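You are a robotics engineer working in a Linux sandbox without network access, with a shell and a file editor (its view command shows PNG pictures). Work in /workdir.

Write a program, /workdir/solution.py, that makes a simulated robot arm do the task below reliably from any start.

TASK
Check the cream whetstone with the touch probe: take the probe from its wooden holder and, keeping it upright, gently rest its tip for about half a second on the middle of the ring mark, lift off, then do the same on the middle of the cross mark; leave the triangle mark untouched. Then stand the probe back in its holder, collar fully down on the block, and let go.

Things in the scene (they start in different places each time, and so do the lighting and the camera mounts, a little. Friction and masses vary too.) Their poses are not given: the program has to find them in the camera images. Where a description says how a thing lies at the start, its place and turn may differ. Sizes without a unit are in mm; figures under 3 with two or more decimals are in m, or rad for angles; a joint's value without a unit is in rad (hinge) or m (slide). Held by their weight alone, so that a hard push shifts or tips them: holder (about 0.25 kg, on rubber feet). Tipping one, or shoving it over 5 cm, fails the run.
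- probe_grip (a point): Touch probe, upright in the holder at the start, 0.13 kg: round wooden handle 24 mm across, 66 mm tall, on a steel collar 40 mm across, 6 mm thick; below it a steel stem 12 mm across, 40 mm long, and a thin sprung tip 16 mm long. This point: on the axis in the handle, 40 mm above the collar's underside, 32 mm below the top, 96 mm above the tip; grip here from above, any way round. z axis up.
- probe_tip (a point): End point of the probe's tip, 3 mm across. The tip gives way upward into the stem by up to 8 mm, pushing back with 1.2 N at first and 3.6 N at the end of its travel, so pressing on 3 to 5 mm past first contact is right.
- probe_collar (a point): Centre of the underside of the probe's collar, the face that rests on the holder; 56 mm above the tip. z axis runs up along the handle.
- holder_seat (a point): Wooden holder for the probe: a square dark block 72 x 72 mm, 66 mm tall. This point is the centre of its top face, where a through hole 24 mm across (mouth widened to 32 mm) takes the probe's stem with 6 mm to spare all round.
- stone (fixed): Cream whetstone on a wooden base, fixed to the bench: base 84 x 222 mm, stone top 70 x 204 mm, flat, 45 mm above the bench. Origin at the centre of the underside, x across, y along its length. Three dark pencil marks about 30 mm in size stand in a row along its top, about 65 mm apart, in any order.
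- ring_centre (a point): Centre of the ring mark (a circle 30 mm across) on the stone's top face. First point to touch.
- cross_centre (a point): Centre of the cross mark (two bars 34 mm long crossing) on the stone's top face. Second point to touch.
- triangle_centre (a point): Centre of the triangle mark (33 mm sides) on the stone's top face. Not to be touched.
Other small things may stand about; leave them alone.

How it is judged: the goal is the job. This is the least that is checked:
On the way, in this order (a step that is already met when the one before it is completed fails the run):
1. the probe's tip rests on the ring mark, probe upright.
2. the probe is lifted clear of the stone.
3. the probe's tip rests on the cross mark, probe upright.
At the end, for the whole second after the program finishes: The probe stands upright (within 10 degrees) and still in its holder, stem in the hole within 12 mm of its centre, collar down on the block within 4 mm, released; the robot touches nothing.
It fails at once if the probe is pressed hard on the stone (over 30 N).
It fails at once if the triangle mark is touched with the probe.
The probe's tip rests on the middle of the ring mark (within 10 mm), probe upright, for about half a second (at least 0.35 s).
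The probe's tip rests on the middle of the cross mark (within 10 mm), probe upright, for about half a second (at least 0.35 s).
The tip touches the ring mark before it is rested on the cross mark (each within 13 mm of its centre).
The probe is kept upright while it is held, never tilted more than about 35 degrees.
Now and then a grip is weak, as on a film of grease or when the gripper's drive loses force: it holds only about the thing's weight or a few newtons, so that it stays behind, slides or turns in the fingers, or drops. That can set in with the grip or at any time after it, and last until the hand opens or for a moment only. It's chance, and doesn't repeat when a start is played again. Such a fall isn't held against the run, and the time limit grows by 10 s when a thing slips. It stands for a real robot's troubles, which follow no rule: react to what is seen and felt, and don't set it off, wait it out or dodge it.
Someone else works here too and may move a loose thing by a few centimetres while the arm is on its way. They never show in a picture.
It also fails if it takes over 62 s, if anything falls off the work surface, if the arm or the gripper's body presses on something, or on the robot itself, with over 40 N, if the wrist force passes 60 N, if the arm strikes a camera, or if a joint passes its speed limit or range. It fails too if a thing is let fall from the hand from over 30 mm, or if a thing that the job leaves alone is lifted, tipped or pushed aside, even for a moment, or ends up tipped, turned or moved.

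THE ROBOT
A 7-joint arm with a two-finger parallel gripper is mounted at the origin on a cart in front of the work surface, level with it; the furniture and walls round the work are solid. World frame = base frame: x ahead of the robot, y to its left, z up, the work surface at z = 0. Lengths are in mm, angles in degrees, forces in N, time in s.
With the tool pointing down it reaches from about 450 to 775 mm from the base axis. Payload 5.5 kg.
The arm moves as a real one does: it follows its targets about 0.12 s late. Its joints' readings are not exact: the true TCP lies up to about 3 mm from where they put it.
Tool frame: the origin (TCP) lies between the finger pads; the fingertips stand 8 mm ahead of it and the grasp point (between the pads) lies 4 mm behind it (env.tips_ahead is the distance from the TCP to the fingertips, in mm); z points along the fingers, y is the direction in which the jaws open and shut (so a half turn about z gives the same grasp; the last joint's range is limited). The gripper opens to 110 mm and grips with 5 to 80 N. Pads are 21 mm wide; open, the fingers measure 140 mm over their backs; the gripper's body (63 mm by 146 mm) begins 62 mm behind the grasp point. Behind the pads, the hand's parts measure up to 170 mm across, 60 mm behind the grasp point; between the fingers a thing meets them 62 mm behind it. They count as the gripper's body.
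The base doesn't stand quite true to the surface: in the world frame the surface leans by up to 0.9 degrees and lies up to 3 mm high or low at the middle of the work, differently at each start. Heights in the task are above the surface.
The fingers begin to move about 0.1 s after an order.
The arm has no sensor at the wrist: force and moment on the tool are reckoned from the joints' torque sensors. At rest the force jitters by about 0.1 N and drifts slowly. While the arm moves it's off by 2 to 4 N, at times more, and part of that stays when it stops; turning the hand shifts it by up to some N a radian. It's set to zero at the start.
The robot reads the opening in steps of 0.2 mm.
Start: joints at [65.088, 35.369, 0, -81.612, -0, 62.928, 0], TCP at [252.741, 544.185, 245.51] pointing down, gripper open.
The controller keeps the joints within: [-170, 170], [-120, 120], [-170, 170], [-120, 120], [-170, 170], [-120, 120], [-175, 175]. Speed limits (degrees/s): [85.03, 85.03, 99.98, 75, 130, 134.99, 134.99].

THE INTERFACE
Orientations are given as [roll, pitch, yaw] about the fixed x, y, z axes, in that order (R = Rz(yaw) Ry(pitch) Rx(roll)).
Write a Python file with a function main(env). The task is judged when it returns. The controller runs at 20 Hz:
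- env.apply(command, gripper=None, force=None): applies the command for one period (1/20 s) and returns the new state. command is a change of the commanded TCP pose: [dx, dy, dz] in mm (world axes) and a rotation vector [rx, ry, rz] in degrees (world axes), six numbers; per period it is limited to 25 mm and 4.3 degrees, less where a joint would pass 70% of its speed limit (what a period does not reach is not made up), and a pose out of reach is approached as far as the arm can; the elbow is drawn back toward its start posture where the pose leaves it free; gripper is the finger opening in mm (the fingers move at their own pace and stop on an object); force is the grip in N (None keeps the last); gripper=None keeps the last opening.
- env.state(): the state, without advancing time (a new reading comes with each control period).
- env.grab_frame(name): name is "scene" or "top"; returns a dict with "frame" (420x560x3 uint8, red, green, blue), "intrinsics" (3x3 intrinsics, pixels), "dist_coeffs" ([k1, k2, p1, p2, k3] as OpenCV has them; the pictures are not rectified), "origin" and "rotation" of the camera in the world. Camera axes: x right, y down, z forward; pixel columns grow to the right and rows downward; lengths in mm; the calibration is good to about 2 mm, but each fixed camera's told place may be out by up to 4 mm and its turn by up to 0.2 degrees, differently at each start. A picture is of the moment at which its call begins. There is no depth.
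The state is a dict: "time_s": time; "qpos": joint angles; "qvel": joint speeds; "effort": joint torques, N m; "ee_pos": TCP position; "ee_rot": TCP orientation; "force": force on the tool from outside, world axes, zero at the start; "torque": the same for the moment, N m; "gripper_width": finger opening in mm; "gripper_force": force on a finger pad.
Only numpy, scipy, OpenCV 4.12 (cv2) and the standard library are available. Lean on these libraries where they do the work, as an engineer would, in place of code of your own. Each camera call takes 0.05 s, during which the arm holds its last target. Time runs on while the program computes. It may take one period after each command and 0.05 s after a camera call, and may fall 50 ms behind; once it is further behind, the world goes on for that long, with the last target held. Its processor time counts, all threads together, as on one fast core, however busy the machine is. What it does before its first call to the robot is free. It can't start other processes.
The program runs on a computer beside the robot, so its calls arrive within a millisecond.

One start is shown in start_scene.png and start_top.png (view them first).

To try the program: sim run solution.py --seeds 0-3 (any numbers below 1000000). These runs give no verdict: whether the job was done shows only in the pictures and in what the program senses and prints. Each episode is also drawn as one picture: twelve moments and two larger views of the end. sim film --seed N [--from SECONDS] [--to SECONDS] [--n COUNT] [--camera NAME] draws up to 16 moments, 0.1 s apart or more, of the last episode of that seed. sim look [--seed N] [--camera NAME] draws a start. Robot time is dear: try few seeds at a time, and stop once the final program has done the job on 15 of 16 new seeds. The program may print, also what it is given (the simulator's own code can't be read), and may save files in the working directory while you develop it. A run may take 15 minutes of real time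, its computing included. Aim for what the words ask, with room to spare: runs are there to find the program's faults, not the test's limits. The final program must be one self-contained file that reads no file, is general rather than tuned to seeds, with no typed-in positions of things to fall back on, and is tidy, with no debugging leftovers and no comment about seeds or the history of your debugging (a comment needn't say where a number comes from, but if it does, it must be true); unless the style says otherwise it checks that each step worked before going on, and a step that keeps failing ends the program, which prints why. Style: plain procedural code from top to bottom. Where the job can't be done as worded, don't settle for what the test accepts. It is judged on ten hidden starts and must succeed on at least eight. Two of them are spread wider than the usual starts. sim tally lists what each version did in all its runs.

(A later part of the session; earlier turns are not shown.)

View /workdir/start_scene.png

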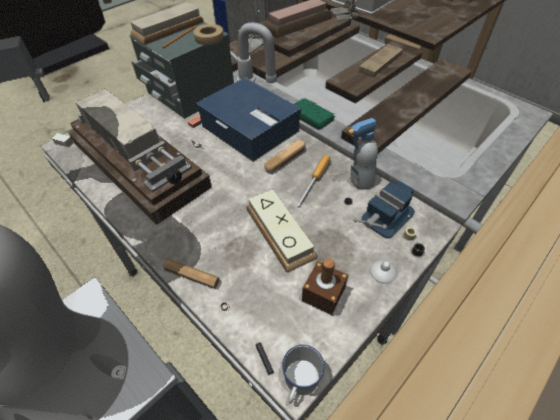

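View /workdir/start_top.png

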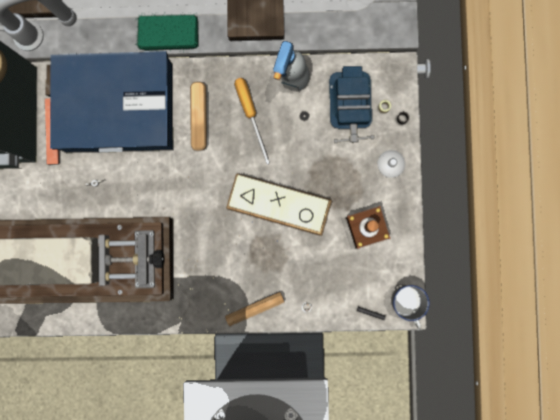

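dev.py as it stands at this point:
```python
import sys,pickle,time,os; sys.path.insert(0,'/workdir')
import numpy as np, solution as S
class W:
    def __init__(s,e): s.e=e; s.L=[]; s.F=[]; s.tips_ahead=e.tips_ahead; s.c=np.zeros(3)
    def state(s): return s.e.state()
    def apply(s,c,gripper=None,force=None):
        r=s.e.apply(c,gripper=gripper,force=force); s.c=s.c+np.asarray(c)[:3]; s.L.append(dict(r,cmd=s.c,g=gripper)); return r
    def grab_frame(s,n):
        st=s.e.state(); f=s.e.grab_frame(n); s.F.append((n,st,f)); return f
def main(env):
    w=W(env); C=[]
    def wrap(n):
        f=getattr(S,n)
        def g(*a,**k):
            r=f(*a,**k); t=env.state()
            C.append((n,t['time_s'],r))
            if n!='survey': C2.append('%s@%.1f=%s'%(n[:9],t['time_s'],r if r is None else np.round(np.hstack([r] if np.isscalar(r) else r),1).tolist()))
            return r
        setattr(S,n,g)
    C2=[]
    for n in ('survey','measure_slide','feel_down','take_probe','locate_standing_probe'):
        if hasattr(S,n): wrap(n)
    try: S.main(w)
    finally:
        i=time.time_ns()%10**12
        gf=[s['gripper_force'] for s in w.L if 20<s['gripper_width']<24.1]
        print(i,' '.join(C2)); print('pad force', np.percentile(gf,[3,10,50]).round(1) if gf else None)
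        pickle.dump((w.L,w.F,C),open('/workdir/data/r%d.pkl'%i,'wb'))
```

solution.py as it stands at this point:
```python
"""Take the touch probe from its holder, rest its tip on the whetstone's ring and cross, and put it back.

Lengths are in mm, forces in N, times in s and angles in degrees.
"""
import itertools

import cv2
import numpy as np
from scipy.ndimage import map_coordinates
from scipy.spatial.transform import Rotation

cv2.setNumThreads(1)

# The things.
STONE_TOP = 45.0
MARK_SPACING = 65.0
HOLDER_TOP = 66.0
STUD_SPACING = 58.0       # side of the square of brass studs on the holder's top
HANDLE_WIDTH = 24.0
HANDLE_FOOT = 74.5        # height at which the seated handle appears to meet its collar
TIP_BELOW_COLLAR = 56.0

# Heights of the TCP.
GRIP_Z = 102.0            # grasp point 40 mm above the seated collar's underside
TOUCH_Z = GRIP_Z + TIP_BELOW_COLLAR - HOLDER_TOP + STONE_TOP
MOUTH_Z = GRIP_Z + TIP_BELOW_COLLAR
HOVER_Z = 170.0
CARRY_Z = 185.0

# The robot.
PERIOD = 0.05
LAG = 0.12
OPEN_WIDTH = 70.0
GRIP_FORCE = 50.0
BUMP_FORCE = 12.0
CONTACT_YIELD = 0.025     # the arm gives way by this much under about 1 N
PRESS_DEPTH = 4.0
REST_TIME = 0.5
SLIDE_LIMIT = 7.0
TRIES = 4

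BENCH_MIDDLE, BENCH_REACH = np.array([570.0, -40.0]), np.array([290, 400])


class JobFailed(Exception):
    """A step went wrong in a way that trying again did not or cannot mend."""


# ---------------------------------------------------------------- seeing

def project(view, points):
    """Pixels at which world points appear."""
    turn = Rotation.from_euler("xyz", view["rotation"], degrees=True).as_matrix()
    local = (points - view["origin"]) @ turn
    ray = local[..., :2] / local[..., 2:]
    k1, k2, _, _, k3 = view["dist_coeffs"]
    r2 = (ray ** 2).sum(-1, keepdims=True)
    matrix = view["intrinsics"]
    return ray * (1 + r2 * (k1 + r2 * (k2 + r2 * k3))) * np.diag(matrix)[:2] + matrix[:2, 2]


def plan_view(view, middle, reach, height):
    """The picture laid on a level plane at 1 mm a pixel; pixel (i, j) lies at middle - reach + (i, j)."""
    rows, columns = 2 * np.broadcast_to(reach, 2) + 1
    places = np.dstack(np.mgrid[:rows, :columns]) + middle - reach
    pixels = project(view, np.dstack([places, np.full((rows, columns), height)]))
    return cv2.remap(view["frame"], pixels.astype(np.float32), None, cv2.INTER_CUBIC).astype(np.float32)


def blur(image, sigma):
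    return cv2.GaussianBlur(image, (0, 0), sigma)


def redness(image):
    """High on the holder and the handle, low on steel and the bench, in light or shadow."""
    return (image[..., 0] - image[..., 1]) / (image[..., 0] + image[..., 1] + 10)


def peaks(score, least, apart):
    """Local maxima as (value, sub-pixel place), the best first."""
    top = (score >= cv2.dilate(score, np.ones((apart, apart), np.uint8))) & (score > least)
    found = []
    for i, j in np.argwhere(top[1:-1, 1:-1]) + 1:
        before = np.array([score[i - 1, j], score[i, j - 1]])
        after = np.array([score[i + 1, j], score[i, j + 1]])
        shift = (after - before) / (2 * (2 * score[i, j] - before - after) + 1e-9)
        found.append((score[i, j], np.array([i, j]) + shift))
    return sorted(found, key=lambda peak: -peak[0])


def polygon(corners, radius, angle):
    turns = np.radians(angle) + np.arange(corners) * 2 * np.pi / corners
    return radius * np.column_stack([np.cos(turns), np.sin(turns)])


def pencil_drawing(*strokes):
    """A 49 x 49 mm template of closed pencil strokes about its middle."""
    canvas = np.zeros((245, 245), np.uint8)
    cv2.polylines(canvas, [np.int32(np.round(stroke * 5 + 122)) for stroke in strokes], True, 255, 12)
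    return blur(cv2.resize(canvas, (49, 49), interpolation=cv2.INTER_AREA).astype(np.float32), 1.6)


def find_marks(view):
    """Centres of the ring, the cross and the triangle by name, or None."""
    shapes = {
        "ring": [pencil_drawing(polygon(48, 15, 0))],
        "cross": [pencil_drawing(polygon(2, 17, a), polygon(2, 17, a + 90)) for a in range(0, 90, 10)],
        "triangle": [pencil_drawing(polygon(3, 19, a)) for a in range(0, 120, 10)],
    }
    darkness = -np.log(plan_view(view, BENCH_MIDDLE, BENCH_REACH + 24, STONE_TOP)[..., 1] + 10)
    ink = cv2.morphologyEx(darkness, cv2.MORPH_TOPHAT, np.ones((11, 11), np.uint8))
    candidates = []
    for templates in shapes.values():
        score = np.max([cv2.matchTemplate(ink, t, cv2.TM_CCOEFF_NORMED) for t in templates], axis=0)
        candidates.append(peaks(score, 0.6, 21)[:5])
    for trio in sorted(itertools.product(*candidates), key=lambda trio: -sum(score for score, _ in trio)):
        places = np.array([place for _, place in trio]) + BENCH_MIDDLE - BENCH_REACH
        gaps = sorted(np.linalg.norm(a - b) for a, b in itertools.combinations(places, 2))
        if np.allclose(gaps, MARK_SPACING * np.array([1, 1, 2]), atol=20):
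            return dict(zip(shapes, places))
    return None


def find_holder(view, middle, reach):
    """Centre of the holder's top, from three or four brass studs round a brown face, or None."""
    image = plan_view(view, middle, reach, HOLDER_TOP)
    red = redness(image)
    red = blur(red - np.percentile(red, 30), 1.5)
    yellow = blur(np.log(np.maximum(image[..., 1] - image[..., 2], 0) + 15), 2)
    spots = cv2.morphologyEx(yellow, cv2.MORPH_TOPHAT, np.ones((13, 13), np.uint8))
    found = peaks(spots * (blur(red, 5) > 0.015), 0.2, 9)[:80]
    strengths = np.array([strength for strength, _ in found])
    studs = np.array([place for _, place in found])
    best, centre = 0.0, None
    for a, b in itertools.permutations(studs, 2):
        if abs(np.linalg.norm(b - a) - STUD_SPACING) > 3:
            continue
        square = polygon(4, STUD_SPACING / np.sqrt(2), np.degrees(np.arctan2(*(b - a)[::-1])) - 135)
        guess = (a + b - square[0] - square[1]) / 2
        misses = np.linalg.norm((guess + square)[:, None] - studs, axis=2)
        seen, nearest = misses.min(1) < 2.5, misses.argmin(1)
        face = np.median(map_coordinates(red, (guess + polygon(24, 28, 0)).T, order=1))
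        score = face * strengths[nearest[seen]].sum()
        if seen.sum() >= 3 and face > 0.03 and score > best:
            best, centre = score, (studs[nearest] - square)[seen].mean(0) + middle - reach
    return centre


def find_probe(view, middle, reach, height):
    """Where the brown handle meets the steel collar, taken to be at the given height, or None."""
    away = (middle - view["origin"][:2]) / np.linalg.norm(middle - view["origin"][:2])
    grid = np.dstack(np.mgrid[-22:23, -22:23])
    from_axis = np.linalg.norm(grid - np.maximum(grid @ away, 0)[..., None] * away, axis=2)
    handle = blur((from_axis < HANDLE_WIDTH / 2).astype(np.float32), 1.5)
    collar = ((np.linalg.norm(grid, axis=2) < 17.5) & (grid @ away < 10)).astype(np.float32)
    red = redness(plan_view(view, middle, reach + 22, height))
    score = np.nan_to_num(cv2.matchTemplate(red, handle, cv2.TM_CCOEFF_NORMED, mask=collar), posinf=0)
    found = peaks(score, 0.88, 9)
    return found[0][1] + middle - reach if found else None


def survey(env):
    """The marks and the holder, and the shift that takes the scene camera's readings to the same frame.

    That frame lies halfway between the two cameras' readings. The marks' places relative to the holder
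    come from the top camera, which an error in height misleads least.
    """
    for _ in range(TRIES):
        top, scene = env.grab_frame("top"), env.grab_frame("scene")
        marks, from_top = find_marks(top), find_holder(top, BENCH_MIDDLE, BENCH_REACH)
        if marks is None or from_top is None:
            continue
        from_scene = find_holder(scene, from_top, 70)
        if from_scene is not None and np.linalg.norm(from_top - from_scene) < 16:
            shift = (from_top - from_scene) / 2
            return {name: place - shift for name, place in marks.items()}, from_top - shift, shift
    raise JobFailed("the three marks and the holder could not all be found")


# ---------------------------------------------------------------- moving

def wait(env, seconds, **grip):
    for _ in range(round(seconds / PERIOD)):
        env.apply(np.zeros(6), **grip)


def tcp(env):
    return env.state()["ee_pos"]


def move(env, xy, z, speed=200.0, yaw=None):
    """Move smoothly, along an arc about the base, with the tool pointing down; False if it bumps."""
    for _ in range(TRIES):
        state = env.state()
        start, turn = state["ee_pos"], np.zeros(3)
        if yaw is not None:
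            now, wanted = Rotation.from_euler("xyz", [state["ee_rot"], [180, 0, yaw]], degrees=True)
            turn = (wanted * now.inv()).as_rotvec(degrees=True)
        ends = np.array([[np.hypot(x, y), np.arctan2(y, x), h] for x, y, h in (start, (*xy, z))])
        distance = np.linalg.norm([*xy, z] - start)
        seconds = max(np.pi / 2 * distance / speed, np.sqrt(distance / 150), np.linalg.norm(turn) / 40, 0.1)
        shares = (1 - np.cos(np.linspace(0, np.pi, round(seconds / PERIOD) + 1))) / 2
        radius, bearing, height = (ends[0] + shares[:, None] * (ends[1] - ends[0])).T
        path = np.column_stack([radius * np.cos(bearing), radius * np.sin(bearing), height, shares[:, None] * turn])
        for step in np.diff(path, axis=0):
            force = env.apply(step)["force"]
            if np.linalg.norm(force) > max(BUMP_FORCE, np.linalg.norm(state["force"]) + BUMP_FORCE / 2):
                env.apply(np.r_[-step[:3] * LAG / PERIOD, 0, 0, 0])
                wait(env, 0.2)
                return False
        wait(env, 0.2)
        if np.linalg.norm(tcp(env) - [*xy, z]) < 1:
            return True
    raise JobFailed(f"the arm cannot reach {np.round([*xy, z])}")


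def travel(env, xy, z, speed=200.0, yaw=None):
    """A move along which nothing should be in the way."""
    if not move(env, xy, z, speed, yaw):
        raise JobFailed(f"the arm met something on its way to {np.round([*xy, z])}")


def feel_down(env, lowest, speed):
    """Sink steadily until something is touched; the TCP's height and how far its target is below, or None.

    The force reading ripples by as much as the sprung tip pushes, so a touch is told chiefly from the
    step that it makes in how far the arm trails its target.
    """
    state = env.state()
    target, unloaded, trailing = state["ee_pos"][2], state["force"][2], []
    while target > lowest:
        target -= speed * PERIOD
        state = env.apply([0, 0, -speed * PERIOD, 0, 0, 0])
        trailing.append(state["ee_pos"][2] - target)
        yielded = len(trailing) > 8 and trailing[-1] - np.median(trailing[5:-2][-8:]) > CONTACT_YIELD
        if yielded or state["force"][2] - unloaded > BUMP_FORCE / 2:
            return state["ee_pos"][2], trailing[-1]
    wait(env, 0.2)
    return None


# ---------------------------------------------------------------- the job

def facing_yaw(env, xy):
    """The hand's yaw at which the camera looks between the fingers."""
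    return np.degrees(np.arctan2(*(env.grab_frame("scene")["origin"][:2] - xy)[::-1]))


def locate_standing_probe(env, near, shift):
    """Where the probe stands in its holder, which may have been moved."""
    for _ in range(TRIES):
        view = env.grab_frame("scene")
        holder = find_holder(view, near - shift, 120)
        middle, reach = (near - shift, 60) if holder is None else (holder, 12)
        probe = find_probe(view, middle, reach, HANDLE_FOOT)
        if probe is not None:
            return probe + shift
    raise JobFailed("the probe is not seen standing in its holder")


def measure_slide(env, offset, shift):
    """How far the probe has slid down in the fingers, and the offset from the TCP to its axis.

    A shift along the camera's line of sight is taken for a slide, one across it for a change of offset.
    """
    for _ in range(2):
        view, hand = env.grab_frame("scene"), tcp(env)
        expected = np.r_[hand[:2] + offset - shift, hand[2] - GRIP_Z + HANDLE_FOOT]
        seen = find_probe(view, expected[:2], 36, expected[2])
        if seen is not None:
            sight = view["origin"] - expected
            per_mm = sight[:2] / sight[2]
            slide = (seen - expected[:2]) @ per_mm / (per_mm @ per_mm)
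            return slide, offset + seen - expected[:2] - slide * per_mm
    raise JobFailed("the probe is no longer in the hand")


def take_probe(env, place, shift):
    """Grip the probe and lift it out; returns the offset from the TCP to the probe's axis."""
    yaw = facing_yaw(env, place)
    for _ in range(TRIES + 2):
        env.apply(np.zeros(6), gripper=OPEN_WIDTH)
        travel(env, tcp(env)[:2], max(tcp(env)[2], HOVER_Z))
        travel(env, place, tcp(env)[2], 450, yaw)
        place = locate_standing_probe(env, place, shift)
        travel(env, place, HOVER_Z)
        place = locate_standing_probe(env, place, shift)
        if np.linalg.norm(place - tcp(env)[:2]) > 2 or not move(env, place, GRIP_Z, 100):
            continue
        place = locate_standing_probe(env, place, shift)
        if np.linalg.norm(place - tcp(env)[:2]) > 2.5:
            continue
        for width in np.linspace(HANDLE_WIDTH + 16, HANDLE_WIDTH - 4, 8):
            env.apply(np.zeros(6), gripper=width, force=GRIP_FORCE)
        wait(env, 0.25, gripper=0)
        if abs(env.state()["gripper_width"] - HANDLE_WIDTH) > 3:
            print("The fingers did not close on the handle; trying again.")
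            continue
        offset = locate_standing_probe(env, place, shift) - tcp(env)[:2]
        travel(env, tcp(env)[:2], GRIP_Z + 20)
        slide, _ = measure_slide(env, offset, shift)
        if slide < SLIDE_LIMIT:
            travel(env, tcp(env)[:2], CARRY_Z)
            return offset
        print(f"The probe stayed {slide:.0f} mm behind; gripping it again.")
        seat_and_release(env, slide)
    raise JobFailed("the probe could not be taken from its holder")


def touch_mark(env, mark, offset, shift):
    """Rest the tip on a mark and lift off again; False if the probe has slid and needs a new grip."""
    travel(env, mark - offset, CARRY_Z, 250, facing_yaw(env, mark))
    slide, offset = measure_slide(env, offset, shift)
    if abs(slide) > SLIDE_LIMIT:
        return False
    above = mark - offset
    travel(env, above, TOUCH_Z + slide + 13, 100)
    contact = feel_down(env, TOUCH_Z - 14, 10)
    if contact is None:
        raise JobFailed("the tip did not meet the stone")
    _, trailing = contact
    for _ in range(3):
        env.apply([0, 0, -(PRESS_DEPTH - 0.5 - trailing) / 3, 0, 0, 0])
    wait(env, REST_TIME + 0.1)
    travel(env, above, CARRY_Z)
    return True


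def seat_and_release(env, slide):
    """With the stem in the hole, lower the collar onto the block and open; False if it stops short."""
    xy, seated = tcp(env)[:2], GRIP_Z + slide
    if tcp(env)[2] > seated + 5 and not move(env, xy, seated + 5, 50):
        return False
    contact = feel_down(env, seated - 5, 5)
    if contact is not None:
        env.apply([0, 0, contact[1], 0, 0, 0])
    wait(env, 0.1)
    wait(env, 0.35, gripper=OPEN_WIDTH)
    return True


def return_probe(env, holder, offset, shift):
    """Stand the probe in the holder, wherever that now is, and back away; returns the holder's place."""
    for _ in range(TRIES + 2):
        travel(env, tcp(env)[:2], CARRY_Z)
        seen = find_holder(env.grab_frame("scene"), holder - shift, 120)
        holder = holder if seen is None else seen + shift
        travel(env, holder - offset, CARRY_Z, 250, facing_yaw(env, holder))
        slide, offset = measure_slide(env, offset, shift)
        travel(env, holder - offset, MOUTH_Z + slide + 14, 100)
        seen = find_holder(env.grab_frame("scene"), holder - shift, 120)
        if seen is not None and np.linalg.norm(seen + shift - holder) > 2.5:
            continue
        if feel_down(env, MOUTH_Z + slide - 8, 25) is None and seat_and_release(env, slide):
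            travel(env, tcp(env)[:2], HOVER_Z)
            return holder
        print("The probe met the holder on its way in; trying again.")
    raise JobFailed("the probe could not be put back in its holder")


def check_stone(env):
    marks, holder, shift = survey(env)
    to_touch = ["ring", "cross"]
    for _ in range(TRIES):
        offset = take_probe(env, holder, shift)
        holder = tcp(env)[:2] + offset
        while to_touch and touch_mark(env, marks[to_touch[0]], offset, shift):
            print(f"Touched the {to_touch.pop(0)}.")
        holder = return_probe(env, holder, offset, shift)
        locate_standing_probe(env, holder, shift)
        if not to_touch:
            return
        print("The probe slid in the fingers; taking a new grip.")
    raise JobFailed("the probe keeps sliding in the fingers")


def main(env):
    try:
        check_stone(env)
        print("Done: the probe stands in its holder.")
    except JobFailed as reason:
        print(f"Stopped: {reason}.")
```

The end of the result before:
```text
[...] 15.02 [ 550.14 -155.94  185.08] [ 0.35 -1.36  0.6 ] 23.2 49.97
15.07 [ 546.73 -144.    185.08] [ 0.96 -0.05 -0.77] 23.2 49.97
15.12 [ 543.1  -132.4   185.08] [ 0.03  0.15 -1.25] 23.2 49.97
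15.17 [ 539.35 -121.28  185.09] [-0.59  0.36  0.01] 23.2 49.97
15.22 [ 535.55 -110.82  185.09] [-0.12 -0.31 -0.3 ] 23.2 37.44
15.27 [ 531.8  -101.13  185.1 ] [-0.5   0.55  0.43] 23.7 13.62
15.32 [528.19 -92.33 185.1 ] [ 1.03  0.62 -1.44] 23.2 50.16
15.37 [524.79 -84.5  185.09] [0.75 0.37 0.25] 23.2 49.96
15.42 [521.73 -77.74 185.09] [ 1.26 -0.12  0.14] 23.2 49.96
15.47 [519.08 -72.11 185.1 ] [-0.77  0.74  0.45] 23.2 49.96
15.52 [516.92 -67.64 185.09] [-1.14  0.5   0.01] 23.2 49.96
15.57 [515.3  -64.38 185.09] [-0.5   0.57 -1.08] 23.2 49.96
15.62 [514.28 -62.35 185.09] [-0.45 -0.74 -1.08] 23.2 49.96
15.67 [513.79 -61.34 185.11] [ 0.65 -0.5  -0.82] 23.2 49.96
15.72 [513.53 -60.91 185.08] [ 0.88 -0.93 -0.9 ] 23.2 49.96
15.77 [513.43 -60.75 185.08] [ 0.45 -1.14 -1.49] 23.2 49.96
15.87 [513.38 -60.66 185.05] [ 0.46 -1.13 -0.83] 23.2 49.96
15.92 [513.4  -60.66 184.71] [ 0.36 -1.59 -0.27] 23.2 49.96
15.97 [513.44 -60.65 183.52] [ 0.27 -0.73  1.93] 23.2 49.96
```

```bash
cd /workdir; python3 - <<'E'
s=open('solution.py').read()
head=s[:s.index('# ---------------------------------------------------------------- moving')]
a=head.index('# Heights of the TCP.'); b=head.index('# ---------------------------------------------------------------- seeing')
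head=head[:a]+'''# Heights of the TCP.
GRIP_Z = 102.0            # grasp point 40 mm above the seated collar's underside
MOUTH_Z = GRIP_Z + TIP_BELOW_COLLAR           # tip level with the holder's top
TOUCH_Z = MOUTH_Z - HOLDER_TOP + STONE_TOP    # tip level with the stone's top
HOVER_Z = 170.0           # open fingers clear of the standing probe
CARRY_Z = 185.0           # tip clear of the holder and the stone

# The robot and the job.
PERIOD = 0.05
LAG = 0.12
OPEN_WIDTH = 70.0
GRIP_FORCE = 22.0         # light enough that a knock slides the handle before it overloads the wrist
FULL_FORCE = 80.0
BUMP_FORCE = 12.0
CONTACT_YIELD = 0.025     # the arm gives way by about this much under 1 N
PRESS_DEPTH = 4.0
REST_TIME = 0.5
SLIDE_LIMIT = 7.0
LAST_NEW_GRIP = 28.0      # after this time a trip to the holder for a new grip no longer fits
TRIES = 4

# The part of the bench that is searched: all that the arm reaches in front of it.
BENCH_MIDDLE, BENCH_REACH = np.array([570.0, -40.0]), np.array([290, 400])


class JobFailed(Exception):
    """A step went wrong in a way that trying again did not or cannot mend."""


class ProbeLost(Exception):
    """The probe is no longer between the fingers."""


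'''+head[b:]
head=head.replace("all that the arm reaches in front of it.","its middle and half its size.").replace("The part of the bench that is searched: its","The part of the bench in front of the arm that is searched: its")
body='''# ---------------------------------------------------------------- moving and feeling

def tcp(env):
    return env.state()["ee_pos"]


def fingers_on_handle(env):
    return abs(env.state()["gripper_width"] - HANDLE_WIDTH) < 3


def grip_is_weak(env):
    return fingers_on_handle(env) and env.state()["gripper_force"] < GRIP_FORCE / 2


def step(env, command):
    """One period of motion, squeezing harder for as long as the pads lose force on the handle."""
    force = None
    if grip_is_weak(env):
        force = FULL_FORCE
    elif env.state()["gripper_force"] > 2 * GRIP_FORCE:
        force = GRIP_FORCE
    return env.apply(command, force=force)


def step_z(env, dz):
    return step(env, [0, 0, dz, 0, 0, 0])


def wait(env, seconds):
    for _ in range(round(seconds / PERIOD)):
        step_z(env, 0)


def set_fingers(env, width, seconds):
    for _ in range(round(seconds / PERIOD)):
        env.apply(np.zeros(6), gripper=width, force=GRIP_FORCE)


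def move(env, xy, z, speed=200.0, yaw=None):
    """Move smoothly, on an arc about the base, with the tool pointing down; False if stopped by a bump."""
    for _ in range(TRIES):
        state = env.state()
        start, turn = state["ee_pos"], np.zeros(3)
        if yaw is not None:
            now, wanted = Rotation.from_euler("xyz", [state["ee_rot"], [180, 0, yaw]], degrees=True)
            turn = (wanted * now.inv()).as_rotvec(degrees=True)
        distance = np.linalg.norm([*xy, z] - start)
        if distance < 0.3 and np.linalg.norm(turn) < 0.3:
            return True
        seconds = max(np.pi / 2 * distance / speed, np.sqrt(distance / 150), np.linalg.norm(turn) / 40, 0.1)
        shares = (1 - np.cos(np.linspace(0, np.pi, round(seconds / PERIOD) + 1)))[:, None] / 2
        ends = np.array([[np.hypot(x, y), np.arctan2(y, x), h] for x, y, h in (start, (*xy, z))])
        radius, bearing, height = (ends[0] + shares * (ends[1] - ends[0])).T
        path = np.column_stack([radius * np.cos(bearing), radius * np.sin(bearing), height, shares * turn])
        most = max(BUMP_FORCE, np.linalg.norm(state["force"]) + BUMP_FORCE / 2)
        for command in np.diff(path, axis=0):
            if np.linalg.norm(step(env, command)["force"]) > most:
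                step(env, np.r_[-command[:3] * LAG / PERIOD, 0, 0, 0])
                wait(env, 0.25)
                return False
        wait(env, 0.2)
        if np.linalg.norm(tcp(env) - [*xy, z]) < 1:
            return True
    raise JobFailed(f"the arm cannot reach {np.round([*xy, z])}")


def travel(env, xy, z, speed=200.0, yaw=None):
    """A move along which nothing should be in the way."""
    if not move(env, xy, z, speed, yaw):
        raise JobFailed(f"the arm met something on its way to {np.round([*xy, z])}")


def rise(env, z):
    """Go straight up to at least this height."""
    travel(env, tcp(env)[:2], max(z, tcp(env)[2]))


def feel_down(env, lowest, speed, press=0.0):
    """Sink steadily until something is touched, then end `press` below that height.

    Returns the height at which the arm would then stand if nothing pushed on it, or None without a touch.
    The force reading ripples by as much as the sprung tip pushes, so a touch is told chiefly from the
    step that it makes in how far the arm trails its target.
    """
    state = env.state()
    target, unloaded, trailing = state["ee_pos"][2], state["force"][2], []
    while target > lowest:
        target -= speed * PERIOD
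        state = step_z(env, -speed * PERIOD)
        trailing.append(state["ee_pos"][2] - target)
        yielded = len(trailing) > 8 and trailing[-1] - np.median(trailing[5:-2][-8:]) > CONTACT_YIELD
        if yielded or state["force"][2] - unloaded > BUMP_FORCE / 2:
            end = state["ee_pos"][2] + speed * PERIOD - press
            step_z(env, end - target)
            wait(env, 0.15)
            return end
    wait(env, 0.2)
    return None


# ---------------------------------------------------------------- the job

def facing_yaw(env, xy):
    """The hand's yaw at which, above this place, the scene camera looks between the fingers."""
    x, y = env.grab_frame("scene")["origin"][:2] - xy
    return np.degrees(np.arctan2(y, x)) % -360


def locate_holder(env, near, shift):
    """Where the holder is now, or None if it is hidden."""
    seen = find_holder(env.grab_frame("scene"), near - shift, 120)
    return None if seen is None else seen + shift


def locate_standing_probe(env, near, shift):
    """Where the probe stands in its holder, which may have been moved."""
    for _ in range(TRIES):
        view = env.grab_frame("scene")
        holder = find_holder(view, near - shift, 120)
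        middle, reach = (near - shift, 60) if holder is None else (holder, 12)
        probe = find_probe(view, middle, reach, HANDLE_FOOT)
        if probe is not None:
            return probe + shift
    raise JobFailed("the probe is not seen standing in its holder")


def look_at_hand(env, offset, shift):
    """How far the held probe has slid down in the fingers, and the offset from the TCP to its axis.

    A shift along the camera's line of sight is taken for a slide, one across it for a change of offset.
    """
    for _ in range(TRIES):
        view, hand = env.grab_frame("scene"), tcp(env)
        expected = np.r_[hand[:2] + offset - shift, hand[2] - GRIP_Z + HANDLE_FOOT]
        seen = find_probe(view, expected[:2], 36, expected[2])
        if seen is not None and fingers_on_handle(env):
            sight = view["origin"] - expected
            per_mm = sight[:2] / sight[2]
            slide = (seen - expected[:2]) @ per_mm / (per_mm @ per_mm)
            return slide, offset + seen - expected[:2] - slide * per_mm
    raise ProbeLost


def needs_new_grip(env, slide):
    return (abs(slide) > SLIDE_LIMIT or grip_is_weak(env)) and env.state()["time_s"] < LAST_NEW_GRIP


def straddle_probe(env, place, shift):
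    """Bring the open fingers down on either side of the handle, following it if it is moved."""
    set_fingers(env, OPEN_WIDTH, PERIOD)
    for _ in range(TRIES):
        rise(env, HOVER_Z)
        travel(env, place, tcp(env)[2], 450, facing_yaw(env, place))
        travel(env, locate_standing_probe(env, place, shift), HOVER_Z)
        place = locate_standing_probe(env, place, shift)
        if np.linalg.norm(place - tcp(env)[:2]) < 2 and move(env, place, GRIP_Z, 100):
            place = locate_standing_probe(env, place, shift)
            if np.linalg.norm(place - tcp(env)[:2]) < 2.5:
                return place
    raise JobFailed("the fingers could not be brought round the handle")


def take_probe(env, place, shift):
    """Grip the probe and start it out of the holder; returns its place and the TCP's offset to its axis."""
    for _ in range(TRIES):
        place = straddle_probe(env, place, shift)
        for width in np.linspace(HANDLE_WIDTH + 16, HANDLE_WIDTH - 4, 8):
            set_fingers(env, width, PERIOD)
        set_fingers(env, 0, 0.25)
        if not fingers_on_handle(env):
            print("The fingers did not close on the handle.")
            set_fingers(env, OPEN_WIDTH, 0.35)
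            continue
        offset = locate_standing_probe(env, place, shift) - tcp(env)[:2]
        rise(env, GRIP_Z + 20)
        slide, _ = look_at_hand(env, offset, shift)
        if slide < SLIDE_LIMIT / 2 and not grip_is_weak(env):
            return place, offset
        print(f"The grip does not hold (the probe slid {slide:.0f} mm); gripping again.")
        move(env, tcp(env)[:2], GRIP_Z + slide + 3, 50)
        feel_down(env, GRIP_Z + slide - 2, 5)
        set_fingers(env, OPEN_WIDTH, 0.35)
    raise JobFailed("the probe could not be taken from its holder")


def raise_probe(env, offset, shift):
    """Lift the tip to carrying height; returns how far the probe has slid."""
    rise(env, CARRY_Z)
    slide, _ = look_at_hand(env, offset, shift)
    if slide > SLIDE_LIMIT:
        rise(env, CARRY_Z + slide)
    return slide


def carry_probe(env, place, offset, shift):
    """Carry the probe, level, to above a place; returns what look_at_hand sees there."""
    travel(env, place - offset, tcp(env)[2], 250, facing_yaw(env, place))
    return look_at_hand(env, offset, shift)


def lift_off_stone(env, offset, shift):
    """Lift the tip a little and return the slide. A probe that stays standing is gripped anew on the spot."""
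    for attempt in range(1, TRIES):
        rise(env, TOUCH_Z + 20)
        slide, _ = look_at_hand(env, offset, shift)
        if not grip_is_weak(env) or tcp(env)[2] - slide > TOUCH_Z + 8:
            return slide
        print("The probe stays on the stone; gripping it again there.")
        travel(env, tcp(env)[:2], tcp(env)[2] - slide, 100)
        set_fingers(env, HANDLE_WIDTH + 10 * attempt, attempt * PERIOD)
        set_fingers(env, 0, 0.35)
    raise JobFailed("the grip is too weak to lift the probe off the stone")


def touch_mark(env, mark, offset, shift):
    """Rest the tip on a mark and lift it off; False if that did not surely happen."""
    slide, offset = carry_probe(env, mark, offset, shift)
    if needs_new_grip(env, slide):
        return False
    rested = False
    if move(env, mark - offset, TOUCH_Z + slide + 14, 100):
        wait(env, 0.2)
        if abs(look_at_hand(env, offset, shift)[0] - slide) < SLIDE_LIMIT / 2:
            free_z = feel_down(env, TOUCH_Z + slide - 14, 10, PRESS_DEPTH)
            if free_z is not None:
                wait(env, REST_TIME)
                rested = tcp(env)[2] - free_z > CONTACT_YIELD
    return abs(lift_off_stone(env, offset, shift) - slide) < SLIDE_LIMIT / 2 and rested


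def return_probe(env, holder, offset, shift):
    """Stand the probe in the holder, wherever that now is, and let go; returns the holder's place."""
    # A probe turned in the fingers points its tip along the line of sight: later tries aim to either side.
    for aside in (0, 0, 8, -8, 0):
        raise_probe(env, offset, shift)
        seen = locate_holder(env, holder, shift)
        holder = holder if seen is None else seen
        slide, offset = carry_probe(env, holder, offset, shift)
        aim = holder - offset + polygon(1, aside, env.state()["ee_rot"][2])[0]
        if not move(env, aim, MOUTH_Z + slide + 14, 100):
            continue
        seen = locate_holder(env, holder, shift)
        if seen is not None and np.linalg.norm(seen - holder) > 2.5:
            print("The holder has been moved.")
            continue
        if feel_down(env, GRIP_Z + slide + 4, 25) is not None:
            print("The probe stopped short on its way into the holder.")
            continue
        landed = feel_down(env, GRIP_Z + slide - 7, 4) is not None or grip_is_weak(env)
        seen = locate_holder(env, holder, shift)
        if landed and (seen is None or np.linalg.norm(seen - holder) < 10):
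            set_fingers(env, OPEN_WIDTH, 0.35)
            return holder
        print("The collar did not come down on the holder.")
    raise JobFailed("the probe could not be put back in its holder")


def check_stone(env):
    marks, holder, shift = survey(env)
    to_touch = ["ring", "cross"]
    for _ in range(TRIES):
        try:
            holder, offset = take_probe(env, holder, shift)
            misses = 0
            while to_touch and not needs_new_grip(env, raise_probe(env, offset, shift)) and misses < 2:
                if touch_mark(env, marks[to_touch[0]], offset, shift):
                    print(f"Touched the {to_touch.pop(0)}.")
                else:
                    print(f"No sure touch on the {to_touch[0]}.")
                    misses += 1
            holder = return_probe(env, holder, offset, shift)
        except ProbeLost:
            print("The probe has left the hand; the job can go on only if it fell into its holder.")
            set_fingers(env, OPEN_WIDTH, 0.35)
        rise(env, HOVER_Z)
        holder = locate_standing_probe(env, holder, shift)
        if not to_touch:
            return
        print("Taking a new grip.")
    raise JobFailed(f"the {to_touch[0]} could not be touched")


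def main(env):
    try:
        check_stone(env)
        print("Done: the probe stands in its holder.")
    except JobFailed as reason:
        print(f"Stopped: {reason}.")
'''
open('solution.py','w').write(head+body)
d=open('dev.py').read()
d=d.replace("'measure_slide'","'look_at_hand'").replace("'take_probe',","").replace("'locate_standing_probe')","'locate_standing_probe','touch_mark')")
d=d.replace("print('pad force', np.percentile(gf,[3,10,50]).round(1) if gf else None)","""wk=[(round(s['time_s'],2),round(s['gripper_force'],1)) for s in w.L if 20<s['gripper_width']<24.3 and s['g'] is None and abs(s['gripper_force']-22)>3]
        if wk: print('WEAK',len(wk),wk[:10],wk[-1])
        print('yield',[round(float(next(s for s in w.L if s['time_s']>t+.47)['ee_pos'][2]-r),3) for n,t,r in C if n=='feel_down' and r and r>120])""")
open('dev.py','w').write(d)
E
sim run dev.py --seeds 16-21 | grep -v -e drawn
```

```text
seed 16: stopped at 13.87 s: the program stopped with an error, or used up its computing time (13.87 s, 0.32 s of it while the program computed)
  peaks (forces smoothed over 0.04 s; joint_speed as a share of its limit): {'wrist_N': 2.52, 'joint_speed': 0.54}
  printed:
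    Traceback (most recent call last):
    numpy._core._exceptions._UFuncOutputCastingError: Cannot cast ufunc 'multiply' output from dtype('float64') to dtype('bool') with casting rule 'same_kind'
    
    During handling of the above exception, another exception occurred:
    
    Traceback (most recent call last):
      File "/workdir/dev.py", line 23, in main
        try: S.main(w)
             ~~~~~~^^^
      File "/workdir/solution.py", line 471, in main
        check_stone(env)
        ~~~~~~~~~~~^^^^^
      File "/workdir/solution.py", line 452, in check_stone
        if touch_mark(env, marks[to_touch[0]], offset, shift):
           ~~~~~~~~~~^^^^^^^^^^^^^^^^^^^^^^^^^^^^^^^^^^^^^^^^
      File "/workdir/dev.py", line 17, in g
        if n!='survey': C2.append('%s@%.1f=%s'%(n[:9],t['time_s'],r if r is None else np.round(np.hstack([r] if np.isscalar(r) else r),1).tolist()))
                                                                                      ~~~~~~~~^^^^^^^^^^^^^^^^^^^^^^^^^^^^^^^^^^^^^^^^^^^
    numpy._core._exceptions._UFuncOutputCastingError: Cannot cast ufunc 'multiply' output from dtype('float64') to dtype('bool') with casting rule 'same_kind'
    599532662901 locate_st@4.1=[421.9, -280.6] locate_st@5.0=[421.9, -280.7] locate_st@6.3=[421.9, -280.6] locate_st@7.0=[421.8, -280.1] look_at_h@7.6=[-0.1, -0.2, 0.7] look_at_h@8.5=[0.2, -0.2, 0.7] look_at_h@9.8=[-0.1, -0.3, 0.8] look_at_h@10.8=[-0.1, -0.2, 0.7] feel_down@12.7=[131.5] look_at_h@13.9=[-0.1, -0.2, 0.7]
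    yield [0.068]
seed 17: stopped at 14.46 s: the program stopped with an error, or used up its computing time (14.46 s, 0.36 s of it while the program computed)
  peaks (forces smoothed over 0.04 s; joint_speed as a share of its limit): {'wrist_N': 2.78, 'joint_speed': 0.52}
  printed:
    Traceback (most recent call last):
    numpy._core._exceptions._UFuncOutputCastingError: Cannot cast ufunc 'multiply' output from dtype('float64') to dtype('bool') with casting rule 'same_kind'
    
    During handling of the above exception, another exception occurred:
    
    Traceback (most recent call last):
      File "/workdir/dev.py", line 23, in main
        try: S.main(w)
             ~~~~~~^^^
      File "/workdir/solution.py", line 471, in main
        check_stone(env)
        ~~~~~~~~~~~^^^^^
      File "/workdir/solution.py", line 452, in check_stone
        if touch_mark(env, marks[to_touch[0]], offset, shift):
           ~~~~~~~~~~^^^^^^^^^^^^^^^^^^^^^^^^^^^^^^^^^^^^^^^^
      File "/workdir/dev.py", line 17, in g
        if n!='survey': C2.append('%s@%.1f=%s'%(n[:9],t['time_s'],r if r is None else np.round(np.hstack([r] if np.isscalar(r) else r),1).tolist()))
                                                                                      ~~~~~~~~^^^^^^^^^^^^^^^^^^^^^^^^^^^^^^^^^^^^^^^^^^^
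    numpy._core._exceptions._UFuncOutputCastingError: Cannot cast ufunc 'multiply' output from dtype('float64') to dtype('bool') with casting rule 'same_kind'
    597449635111 locate_st@4.3=[492.1, -313.6] locate_st@5.2=[492.2, -313.8] locate_st@6.5=[492.3, -313.6] locate_st@7.2=[490.8, -310.1] look_at_h@7.8=[-0.2, -1.2, 3.4] look_at_h@8.7=[0.1, -1.2, 3.3] look_at_h@10.8=[1.9, -2.2, 4.6] look_at_h@11.7=[1.5, -2.0, 4.4] feel_down@13.4=[136.0] look_at_h@14.5=[2.0, -1.9, 4.3]
    yield [0.096]
seed 18: stopped at 14.99 s: the program stopped with an error, or used up its computing time (14.99 s, 0.34 s of it while the program computed)
  peaks (forces smoothed over 0.04 s; joint_speed as a share of its limit): {'wrist_N': 2.49, 'joint_speed': 0.52}
  printed:
    Traceback (most recent call last):
    numpy._core._exceptions._UFuncOutputCastingError: Cannot cast ufunc 'multiply' output from dtype('float64') to dtype('bool') with casting rule 'same_kind'
    
    During handling of the above exception, another exception occurred:
    
    Traceback (most recent call last):
      File "/workdir/dev.py", line 23, in main
        try: S.main(w)
             ~~~~~~^^^
      File "/workdir/solution.py", line 471, in main
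        check_stone(env)
        ~~~~~~~~~~~^^^^^
      File "/workdir/solution.py", line 452, in check_stone
        if touch_mark(env, marks[to_touch[0]], offset, shift):
           ~~~~~~~~~~^^^^^^^^^^^^^^^^^^^^^^^^^^^^^^^^^^^^^^^^
      File "/workdir/dev.py", line 17, in g
        if n!='survey': C2.append('%s@%.1f=%s'%(n[:9],t['time_s'],r if r is None else np.round(np.hstack([r] if np.isscalar(r) else r),1).tolist()))
                                                                                      ~~~~~~~~^^^^^^^^^^^^^^^^^^^^^^^^^^^^^^^^^^^^^^^^^^^
    numpy._core._exceptions._UFuncOutputCastingError: Cannot cast ufunc 'multiply' output from dtype('float64') to dtype('bool') with casting rule 'same_kind'
    600046752508 locate_st@4.1=[486.9, -297.1] locate_st@5.1=[487.4, -296.9] locate_st@6.4=[486.7, -297.1] locate_st@7.1=[486.4, -294.7] look_at_h@7.7=[0.2, -1.0, 2.2] look_at_h@8.6=[0.4, -0.9, 2.1] look_at_h@11.1=[1.5, 0.2, 1.3] look_at_h@12.0=[1.4, 0.1, 1.4] feel_down@13.8=[134.1] look_at_h@15.0=[1.4, 0.2, 1.3]
    yield [0.072]
seed 19: stopped at 13.70 s: the program stopped with an error, or used up its computing time (13.7 s, 0.3 s of it while the program computed)
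  peaks (forces smoothed over 0.04 s; joint_speed as a share of its limit): {'wrist_N': 2.96, 'joint_speed': 0.53}
  printed:
    Traceback (most recent call last):
    numpy._core._exceptions._UFuncOutputCastingError: Cannot cast ufunc 'multiply' output from dtype('float64') to dtype('bool') with casting rule 'same_kind'
    
    During handling of the above exception, another exception occurred:
    
    Traceback (most recent call last):
      File "/workdir/dev.py", line 23, in main
        try: S.main(w)
             ~~~~~~^^^
      File "/workdir/solution.py", line 471, in main
        check_stone(env)
        ~~~~~~~~~~~^^^^^
      File "/workdir/solution.py", line 452, in check_stone
        if touch_mark(env, marks[to_touch[0]], offset, shift):
           ~~~~~~~~~~^^^^^^^^^^^^^^^^^^^^^^^^^^^^^^^^^^^^^^^^
      File "/workdir/dev.py", line 17, in g
        if n!='survey': C2.append('%s@%.1f=%s'%(n[:9],t['time_s'],r if r is None else np.round(np.hstack([r] if np.isscalar(r) else r),1).tolist()))
                                                                                      ~~~~~~~~^^^^^^^^^^^^^^^^^^^^^^^^^^^^^^^^^^^^^^^^^^^
    numpy._core._exceptions._UFuncOutputCastingError: Cannot cast ufunc 'multiply' output from dtype('float64') to dtype('bool') with casting rule 'same_kind'
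    598538471070 locate_st@4.0=[476.5, -257.8] locate_st@4.9=[476.4, -257.8] locate_st@6.2=[476.5, -257.9] locate_st@6.9=[473.4, -254.1] look_at_h@7.5=[0.7, -2.8, 3.4] look_at_h@8.4=[-0.1, -2.6, 3.2] look_at_h@9.7=[1.1, -2.2, 3.1] look_at_h@10.6=[0.9, -2.3, 3.2] feel_down@12.6=[132.1] look_at_h@13.7=[1.6, -2.3, 3.2]
    yield [0.051]
seed 20: stopped at 14.65 s: the program stopped with an error, or used up its computing time (14.65 s, 0.2 s of it while the program computed)
  peaks (forces smoothed over 0.04 s; joint_speed as a share of its limit): {'wrist_N': 2.59, 'joint_speed': 0.5}
  printed:
    Traceback (most recent call last):
    numpy._core._exceptions._UFuncOutputCastingError: Cannot cast ufunc 'multiply' output from dtype('float64') to dtype('bool') with casting rule 'same_kind'
    
    During handling of the above exception, another exception occurred:
    
    Traceback (most recent call last):
      File "/workdir/dev.py", line 23, in main
        try: S.main(w)
             ~~~~~~^^^
      File "/workdir/solution.py", line 471, in main
        check_stone(env)
        ~~~~~~~~~~~^^^^^
      File "/workdir/solution.py", line 452, in check_stone
        if touch_mark(env, marks[to_touch[0]], offset, shift):
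           ~~~~~~~~~~^^^^^^^^^^^^^^^^^^^^^^^^^^^^^^^^^^^^^^^^
      File "/workdir/dev.py", line 17, in g
        if n!='survey': C2.append('%s@%.1f=%s'%(n[:9],t['time_s'],r if r is None else np.round(np.hstack([r] if np.isscalar(r) else r),1).tolist()))
                                                                                      ~~~~~~~~^^^^^^^^^^^^^^^^^^^^^^^^^^^^^^^^^^^^^^^^^^^
    numpy._core._exceptions._UFuncOutputCastingError: Cannot cast ufunc 'multiply' output from dtype('float64') to dtype('bool') with casting rule 'same_kind'
    611497094538 locate_st@4.2=[549.0, -332.8] locate_st@5.2=[549.0, -332.8] locate_st@6.5=[548.7, -332.9] locate_st@7.2=[549.5, -335.3] look_at_h@7.8=[-0.6, 0.4, -2.5] look_at_h@8.7=[-0.7, 0.4, -2.4] look_at_h@10.4=[-1.9, -1.5, -0.8] look_at_h@11.4=[-1.8, -1.4, -0.8] feel_down@13.4=[128.7] look_at_h@14.7=[-1.7, -1.4, -0.8]
    yield [0.046]
seed 21: stopped at 13.87 s: the program stopped with an error, or used up its computing time (13.87 s, 0.22 s of it while the program computed)
  peaks (forces smoothed over 0.04 s; joint_speed as a share of its limit): {'wrist_N': 4.43, 'joint_speed': 0.53}
  printed:
    Traceback (most recent call last):
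    numpy._core._exceptions._UFuncOutputCastingError: Cannot cast ufunc 'multiply' output from dtype('float64') to dtype('bool') with casting rule 'same_kind'
    
    During handling of the above exception, another exception occurred:
    
    Traceback (most recent call last):
      File "/workdir/dev.py", line 23, in main
        try: S.main(w)
             ~~~~~~^^^
      File "/workdir/solution.py", line 471, in main
        check_stone(env)
        ~~~~~~~~~~~^^^^^
      File "/workdir/solution.py", line 452, in check_stone
        if touch_mark(env, marks[to_touch[0]], offset, shift):
           ~~~~~~~~~~^^^^^^^^^^^^^^^^^^^^^^^^^^^^^^^^^^^^^^^^
      File "/workdir/dev.py", line 17, in g
        if n!='survey': C2.append('%s@%.1f=%s'%(n[:9],t['time_s'],r if r is None else np.round(np.hstack([r] if np.isscalar(r) else r),1).tolist()))
                                                                                      ~~~~~~~~^^^^^^^^^^^^^^^^^^^^^^^^^^^^^^^^^^^^^^^^^^^
    numpy._core._exceptions._UFuncOutputCastingError: Cannot cast ufunc 'multiply' output from dtype('float64') to dtype('bool') with casting rule 'same_kind'
    613198307855 locate_st@3.5=[466.2, -224.3] locate_st@4.4=[466.6, -224.4] locate_st@5.7=[466.5, -224.4] locate_st@6.4=[465.4, -222.4] look_at_h@7.0=[-0.1, -1.1, 1.8] look_at_h@7.9=[-0.2, -1.1, 1.8] look_at_h@10.0=[-4.5, -1.0, 1.7] look_at_h@11.0=[-4.7, -1.0, 1.8] feel_down@12.7=[129.6] look_at_h@13.9=[-4.7, -1.2, 1.9]
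    yield [0.082]
6 run
```

```bash
cd /workdir; sed -i 's/np.round(np.hstack(\[r\] if np.isscalar(r) else r),1)/np.round(np.hstack([r] if np.isscalar(r) else r).astype(float),1)/' dev.py
cat > ev.py <<'E'
import pickle,glob,sys,os
from solution import *
np.set_printoptions(precision=1,suppress=True,linewidth=220)
fs=sorted(glob.glob('data/r*.pkl'),key=os.path.getmtime)[-int(sys.argv[1]):]
for f in fs:
    L,F,C=pickle.load(open(f,'rb'))
    M=find_marks(F[1][2]); out=[]
    for n,t,r in C:
        if n=='feel_down' and r is not None and np.isscalar(r) and 120<r<155 and M:
            _,s,v=[x for x in F if x[1]['time_s']<t][-1]
            cz=r+PRESS_DEPTH
            p=find_probe(v,s['ee_pos'][:2],30,STONE_TOP+s['ee_pos'][2]-cz+56+HANDLE_FOOT-66)
            k=min(M,key=lambda k:np.linalg.norm(M[k]-p))
            if np.linalg.norm(M[k]-p)>30: continue
            out.append('%s err %s |%.1f|'%(k,p-M[k],np.linalg.norm(p-M[k])))
            if len(sys.argv)>2:
                g=[x for x in L if t-1<x['time_s']<t+.6]
                e=np.array([x['ee_pos'][2]-x['cmd'][2] for x in g]); print((1000*(e-np.median(e[:10]))).astype(int)[:18])
    print(f,out)
E
python3 ev.py 6 v
```

```text
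[   6    0    0    0    0    0    4    0   -2    0    0    0    0    5   11   43 1886  834]
data/r597449635111.pkl ['ring err [ 0.1 -1.6] |1.6|']
[   0   -2    0   -1    2   -1    2    2    0    0    5    0   -3    1   18   27 1882  797]
data/r598538471070.pkl ['ring err [-0.8  0. ] |0.8|']
[  -1   -2    4    2    0    0    0    2    0    3    0   -1   -2    1   17   38 1885  817]
data/r599532662901.pkl ['ring err [-0.3  0.4] |0.5|']
[   2    0   -1    0    0   -3    4    0   -3    2    2    2    1    5   21   39 1892  826]
data/r600046752508.pkl ['ring err [-2.2 -1.1] |2.4|']
[  -1    5   -3    0    0    0   -1    0    2    3   -2    0   -5    5   20   27 1887  804]
data/r611497094538.pkl ['ring err [0.3 0. ] |0.3|']
[   5   -5    9   -1    2    0   -1   -2    0    4   -4    4   -4    5    5   34 1895  834]
data/r613198307855.pkl ['ring err [1.4 0.8] |1.6|']
```

```bash
cd /workdir; sed -i 's/^CONTACT_YIELD = 0.025 .*/CONTACT_YIELD = 0.02      # the arm gives way by at least about this much under 1 N/; s/trailing\[5:-2\]\[-8:\]/trailing[5:-2][-14:]/' solution.py; sim run dev.py --seeds 20-27 | grep -v -e drawn | sed 's/locate_st/L/g;s/look_at_h/H/g;s/feel_down/F/g'; python3 ev.py 8
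```

```text
seed 20: ran (30.72 s, 0.22 s of it while the program computed)
  peaks (forces smoothed over 0.04 s; joint_speed as a share of its limit): {'wrist_N': 4.41, 'joint_speed': 0.5}
  printed:
    Touched the ring.
    Touched the cross.
    Done: the probe stands in its holder.
    677328051354 L@4.2=[549.0, -332.8] L@5.2=[549.0, -332.8] L@6.5=[548.7, -332.8] L@7.2=[549.8, -334.9] H@7.8=[0.0, 0.8, -2.2] H@8.7=[-0.4, 0.8, -2.3] H@10.5=[-1.6, -1.1, -0.4] H@11.5=[-1.7, -1.1, -0.5] F@13.5=[129.0] H@14.7=[-1.5, -1.1, -0.4] touch_mar@14.7=[1.0] H@15.4=[-1.6, -1.0, -0.5] H@16.3=[-2.0, -1.6, -0.3] H@17.3=[-1.8, -1.6, -0.4] F@19.4=[128.1] H@20.6=[-1.8, -1.5, -0.4] touch_mar@20.6=[1.0] H@21.3=[-2.0, -1.7, -0.2] H@23.5=[-0.2, 0.8, -2.1] F@26.9=None F@28.1=[102.0] L@29.4=[546.8, -333.3]
    yield [0.045, 0.046]
seed 21: ran (28.91 s, 0.26 s of it while the program computed)
  peaks (forces smoothed over 0.04 s; joint_speed as a share of its limit): {'wrist_N': 4.32, 'joint_speed': 0.53}
  printed:
    Touched the ring.
    Touched the cross.
    Done: the probe stands in its holder.
    678405044295 L@3.5=[466.1, -224.3] L@4.5=[466.5, -224.7] L@5.8=[466.4, -224.4] L@6.5=[465.2, -222.6] H@7.1=[-0.6, -1.2, 1.8] H@8.0=[-0.3, -1.2, 1.9] H@10.0=[-4.5, -1.4, 2.1] H@11.1=[-4.8, -1.1, 1.9] F@12.7=[130.1] H@13.8=[-4.3, -1.3, 2.0] touch_mar@13.8=[1.0] H@14.5=[-4.4, -1.3, 2.0] H@15.5=[-3.8, -1.3, 2.0] H@16.5=[-3.7, -1.4, 2.1] F@18.2=[130.3] H@19.3=[-4.4, -1.4, 2.1] touch_mar@19.3=[1.0] H@20.0=[-4.2, -1.5, 2.1] H@21.7=[-0.4, -1.3, 2.0] F@25.1=None F@26.3=[102.0] L@27.6=[464.8, -224.9]
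    yield [0.075, 0.071]
seed 22: ran (30.85 s, 0.3 s of it while the program computed)
  peaks (forces smoothed over 0.04 s; joint_speed as a share of its limit): {'wrist_N': 8.2, 'joint_speed': 0.52}
  printed:
    Touched the ring.
    Touched the cross.
    Done: the probe stands in its holder.
    685826753393 L@4.2=[478.3, -311.4] L@5.1=[478.4, -311.1] L@6.4=[478.6, -311.4] L@7.1=[477.8, -309.4] H@7.7=[-0.4, -0.5, 1.5] H@8.6=[-0.3, -0.4, 1.4] H@10.9=[0.5, -1.0, 2.0] H@11.9=[0.1, -1.3, 2.2] F@13.9=[130.6] H@15.1=[0.1, -1.2, 2.2] touch_mar@15.1=[1.0] H@15.8=[0.5, -1.2, 2.1] H@16.8=[0.5, -1.1, 2.2] H@17.8=[0.1, -1.2, 2.2] F@19.8=[131.1] H@20.9=[0.1, -1.3, 2.3] touch_mar@20.9=[1.0] H@21.6=[0.7, -1.1, 2.1] H@23.6=[-0.2, -0.5, 1.6] F@26.9=None F@28.2=[101.9] L@29.6=[476.8, -310.8]
    yield [0.065, 0.056]
seed 23: ran (30.22 s, 0.28 s of it while the program computed)
  peaks (forces smoothed over 0.04 s; joint_speed as a share of its limit): {'wrist_N': 4.65, 'joint_speed': 0.5}
  printed:
    Touched the ring.
    Touched the cross.
    Done: the probe stands in its holder.
    682464966448 L@3.9=[595.6, -290.0] L@4.8=[595.6, -290.0] L@6.1=[595.2, -290.2] L@6.8=[595.7, -290.2] H@7.4=[-0.3, 0.1, -0.2] H@8.3=[-0.6, 0.1, -0.3] H@10.7=[-2.0, -1.0, 0.7] H@11.7=[-1.8, -1.2, 0.8] F@13.6=[129.6] H@14.8=[-1.8, -1.0, 0.7] touch_mar@14.8=[1.0] H@15.5=[-1.6, -1.2, 0.9] H@16.7=[-1.5, -1.0, 0.9] H@17.7=[-1.6, -0.8, 0.7] F@19.5=[130.6] H@20.7=[-1.4, -0.7, 0.6] touch_mar@20.7=[1.0] H@21.4=[-1.4, -0.7, 0.6] H@23.1=[-0.5, 0.2, -0.3] F@26.5=None F@27.6=[102.1] L@28.9=[594.1, -290.2]
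    yield [0.066, 0.054]
seed 24: ran (29.81 s, 0.26 s of it while the program computed)
  peaks (forces smoothed over 0.04 s; joint_speed as a share of its limit): {'wrist_N': 10.12, 'joint_speed': 0.53}
  printed:
    Touched the ring.
    Touched the cross.
    Done: the probe stands in its holder.
    713220877347 L@4.2=[428.0, -314.1] L@5.1=[427.3, -314.2] L@6.4=[427.7, -314.5] L@7.1=[424.5, -308.3] H@7.7=[0.3, -2.9, 6.0] H@8.6=[0.3, -2.9, 6.0] H@10.2=[4.4, -2.9, 6.0] H@11.1=[3.5, -2.9, 6.0] F@13.0=[136.0] H@14.1=[3.5, -2.8, 5.8] touch_mar@14.1=[1.0] H@14.8=[3.8, -2.8, 5.8] H@15.8=[4.7, -2.8, 5.9] H@16.7=[4.4, -2.8, 5.9] F@18.5=[136.8] H@19.6=[4.6, -2.7, 5.8] touch_mar@19.6=[1.0] H@20.3=[4.4, -2.8, 5.9] H@22.4=[0.3, -2.9, 6.0] F@25.8=None F@27.2=[102.0] L@28.5=[426.4, -314.3]
    yield [0.085, 0.07]
seed 25: ran (29.67 s, 0.28 s of it while the program computed)
  peaks (forces smoothed over 0.04 s; joint_speed as a share of its limit): {'wrist_N': 4.12, 'joint_speed': 0.52}
  printed:
    Touched the ring.
    Touched the cross.
    Done: the probe stands in its holder.
    715688238612 L@3.4=[498.3, -189.0] L@4.4=[498.2, -188.9] L@5.7=[498.0, -189.2] L@6.4=[496.6, -187.1] H@7.0=[-0.1, -1.5, 1.6] H@7.9=[-0.1, -1.3, 1.4] H@9.5=[0.1, -1.4, 1.6] H@10.5=[0.1, -1.6, 1.8] F@12.5=[131.2] H@13.6=[1.3, -1.3, 1.5] touch_mar@13.6=[1.0] H@14.3=[0.6, -1.6, 1.8] H@15.3=[1.5, -1.5, 1.7] H@16.3=[1.1, -1.4, 1.7] F@18.4=[131.1] H@19.5=[0.8, -1.4, 1.7] touch_mar@19.5=[1.0] H@20.2=[1.1, -1.5, 1.7] H@22.4=[-0.0, -1.4, 1.5] F@25.8=None F@27.1=[102.0] L@28.4=[496.0, -189.1]
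    yield [0.067, 0.076]
seed 26: ran (30.17 s, 0.22 s of it while the program computed)
  peaks (forces smoothed over 0.04 s; joint_speed as a share of its limit): {'wrist_N': 5.63, 'joint_speed': 0.51}
  printed:
    Touched the ring.
    Touched the cross.
    Done: the probe stands in its holder.
    719242208754 L@3.4=[539.4, -193.8] L@4.4=[539.8, -193.9] L@5.7=[539.9, -193.8] L@6.4=[538.0, -188.6] H@7.0=[0.0, -1.7, 5.2] H@7.9=[0.2, -1.5, 4.9] H@10.0=[2.5, -1.7, 5.3] H@10.9=[1.4, -1.9, 5.4] F@13.2=[130.1] H@14.4=[2.3, -1.7, 5.3] touch_mar@14.4=[1.0] H@15.1=[2.3, -1.7, 5.3] H@16.3=[1.4, -2.0, 5.5] H@17.3=[1.5, -1.8, 5.3] F@19.4=[131.0] H@20.5=[1.4, -1.9, 5.4] touch_mar@20.5=[1.0] H@21.2=[1.6, -1.8, 5.4] H@22.6=[0.2, -1.6, 5.1] F@26.0=None F@27.5=[101.5] L@28.9=[537.4, -195.2]
    yield [0.087, 0.089]
seed 27: ran (28.66 s, 0.26 s of it while the program computed)
  peaks (forces smoothed over 0.04 s; joint_speed as a share of its limit): {'wrist_N': 7.55, 'joint_speed': 0.51}
  printed:
    Touched the ring.
    Touched the cross.
    Done: the probe stands in its holder.
    718321808225 L@3.3=[551.0, -143.7] L@4.3=[551.5, -144.0] L@5.6=[551.0, -143.9] L@6.3=[550.8, -143.5] H@6.9=[-0.2, -0.6, 0.4] H@7.8=[0.0, -0.6, 0.4] H@9.1=[-0.4, -0.1, 0.1] H@10.1=[-0.7, -0.2, 0.2] F@11.9=[131.7] H@13.1=[-0.2, -0.4, 0.4] touch_mar@13.1=[1.0] H@13.8=[-0.6, -0.2, 0.3] H@15.0=[0.3, 0.0, 0.2] H@16.0=[0.3, 0.2, 0.1] F@17.8=[133.4] H@18.9=[0.3, 0.3, 0.0] touch_mar@18.9=[1.0] H@19.6=[0.3, -0.0, 0.2] H@21.4=[-0.2, -0.5, 0.3] F@24.8=None F@26.1=[102.1] L@27.4=[550.3, -144.2]
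    yield [0.054, 0.049]
8 run
data/r677328051354.pkl ['ring err [ 0.1 -0.2] |0.2|', 'cross err [ 0.2 -0.4] |0.4|']
data/r678405044295.pkl ['ring err [2.2 1.1] |2.4|', 'cross err [1.2 0.6] |1.3|']
data/r682464966448.pkl ['ring err [ 1.  -0.8] |1.3|', 'cross err [ 1.2 -0.1] |1.2|']
data/r685826753393.pkl ['ring err [-0.6  0.7] |0.9|', 'cross err [-0.   0.4] |0.4|']
data/r713220877347.pkl ['ring err [-1.4 -0.6] |1.6|', 'cross err [-1.6 -0.4] |1.7|']
data/r715688238612.pkl ['ring err [-1.3  0.4] |1.4|', 'cross err [-2.2 -0.5] |2.3|']
data/r718321808225.pkl ['ring err [-1.5  0.4] |1.6|', 'cross err [-1.3  0.1] |1.3|']
data/r719242208754.pkl ['ring err [-1.7 -1.1] |2.0|', 'cross err [-0.7 -1.5] |1.6|']
```

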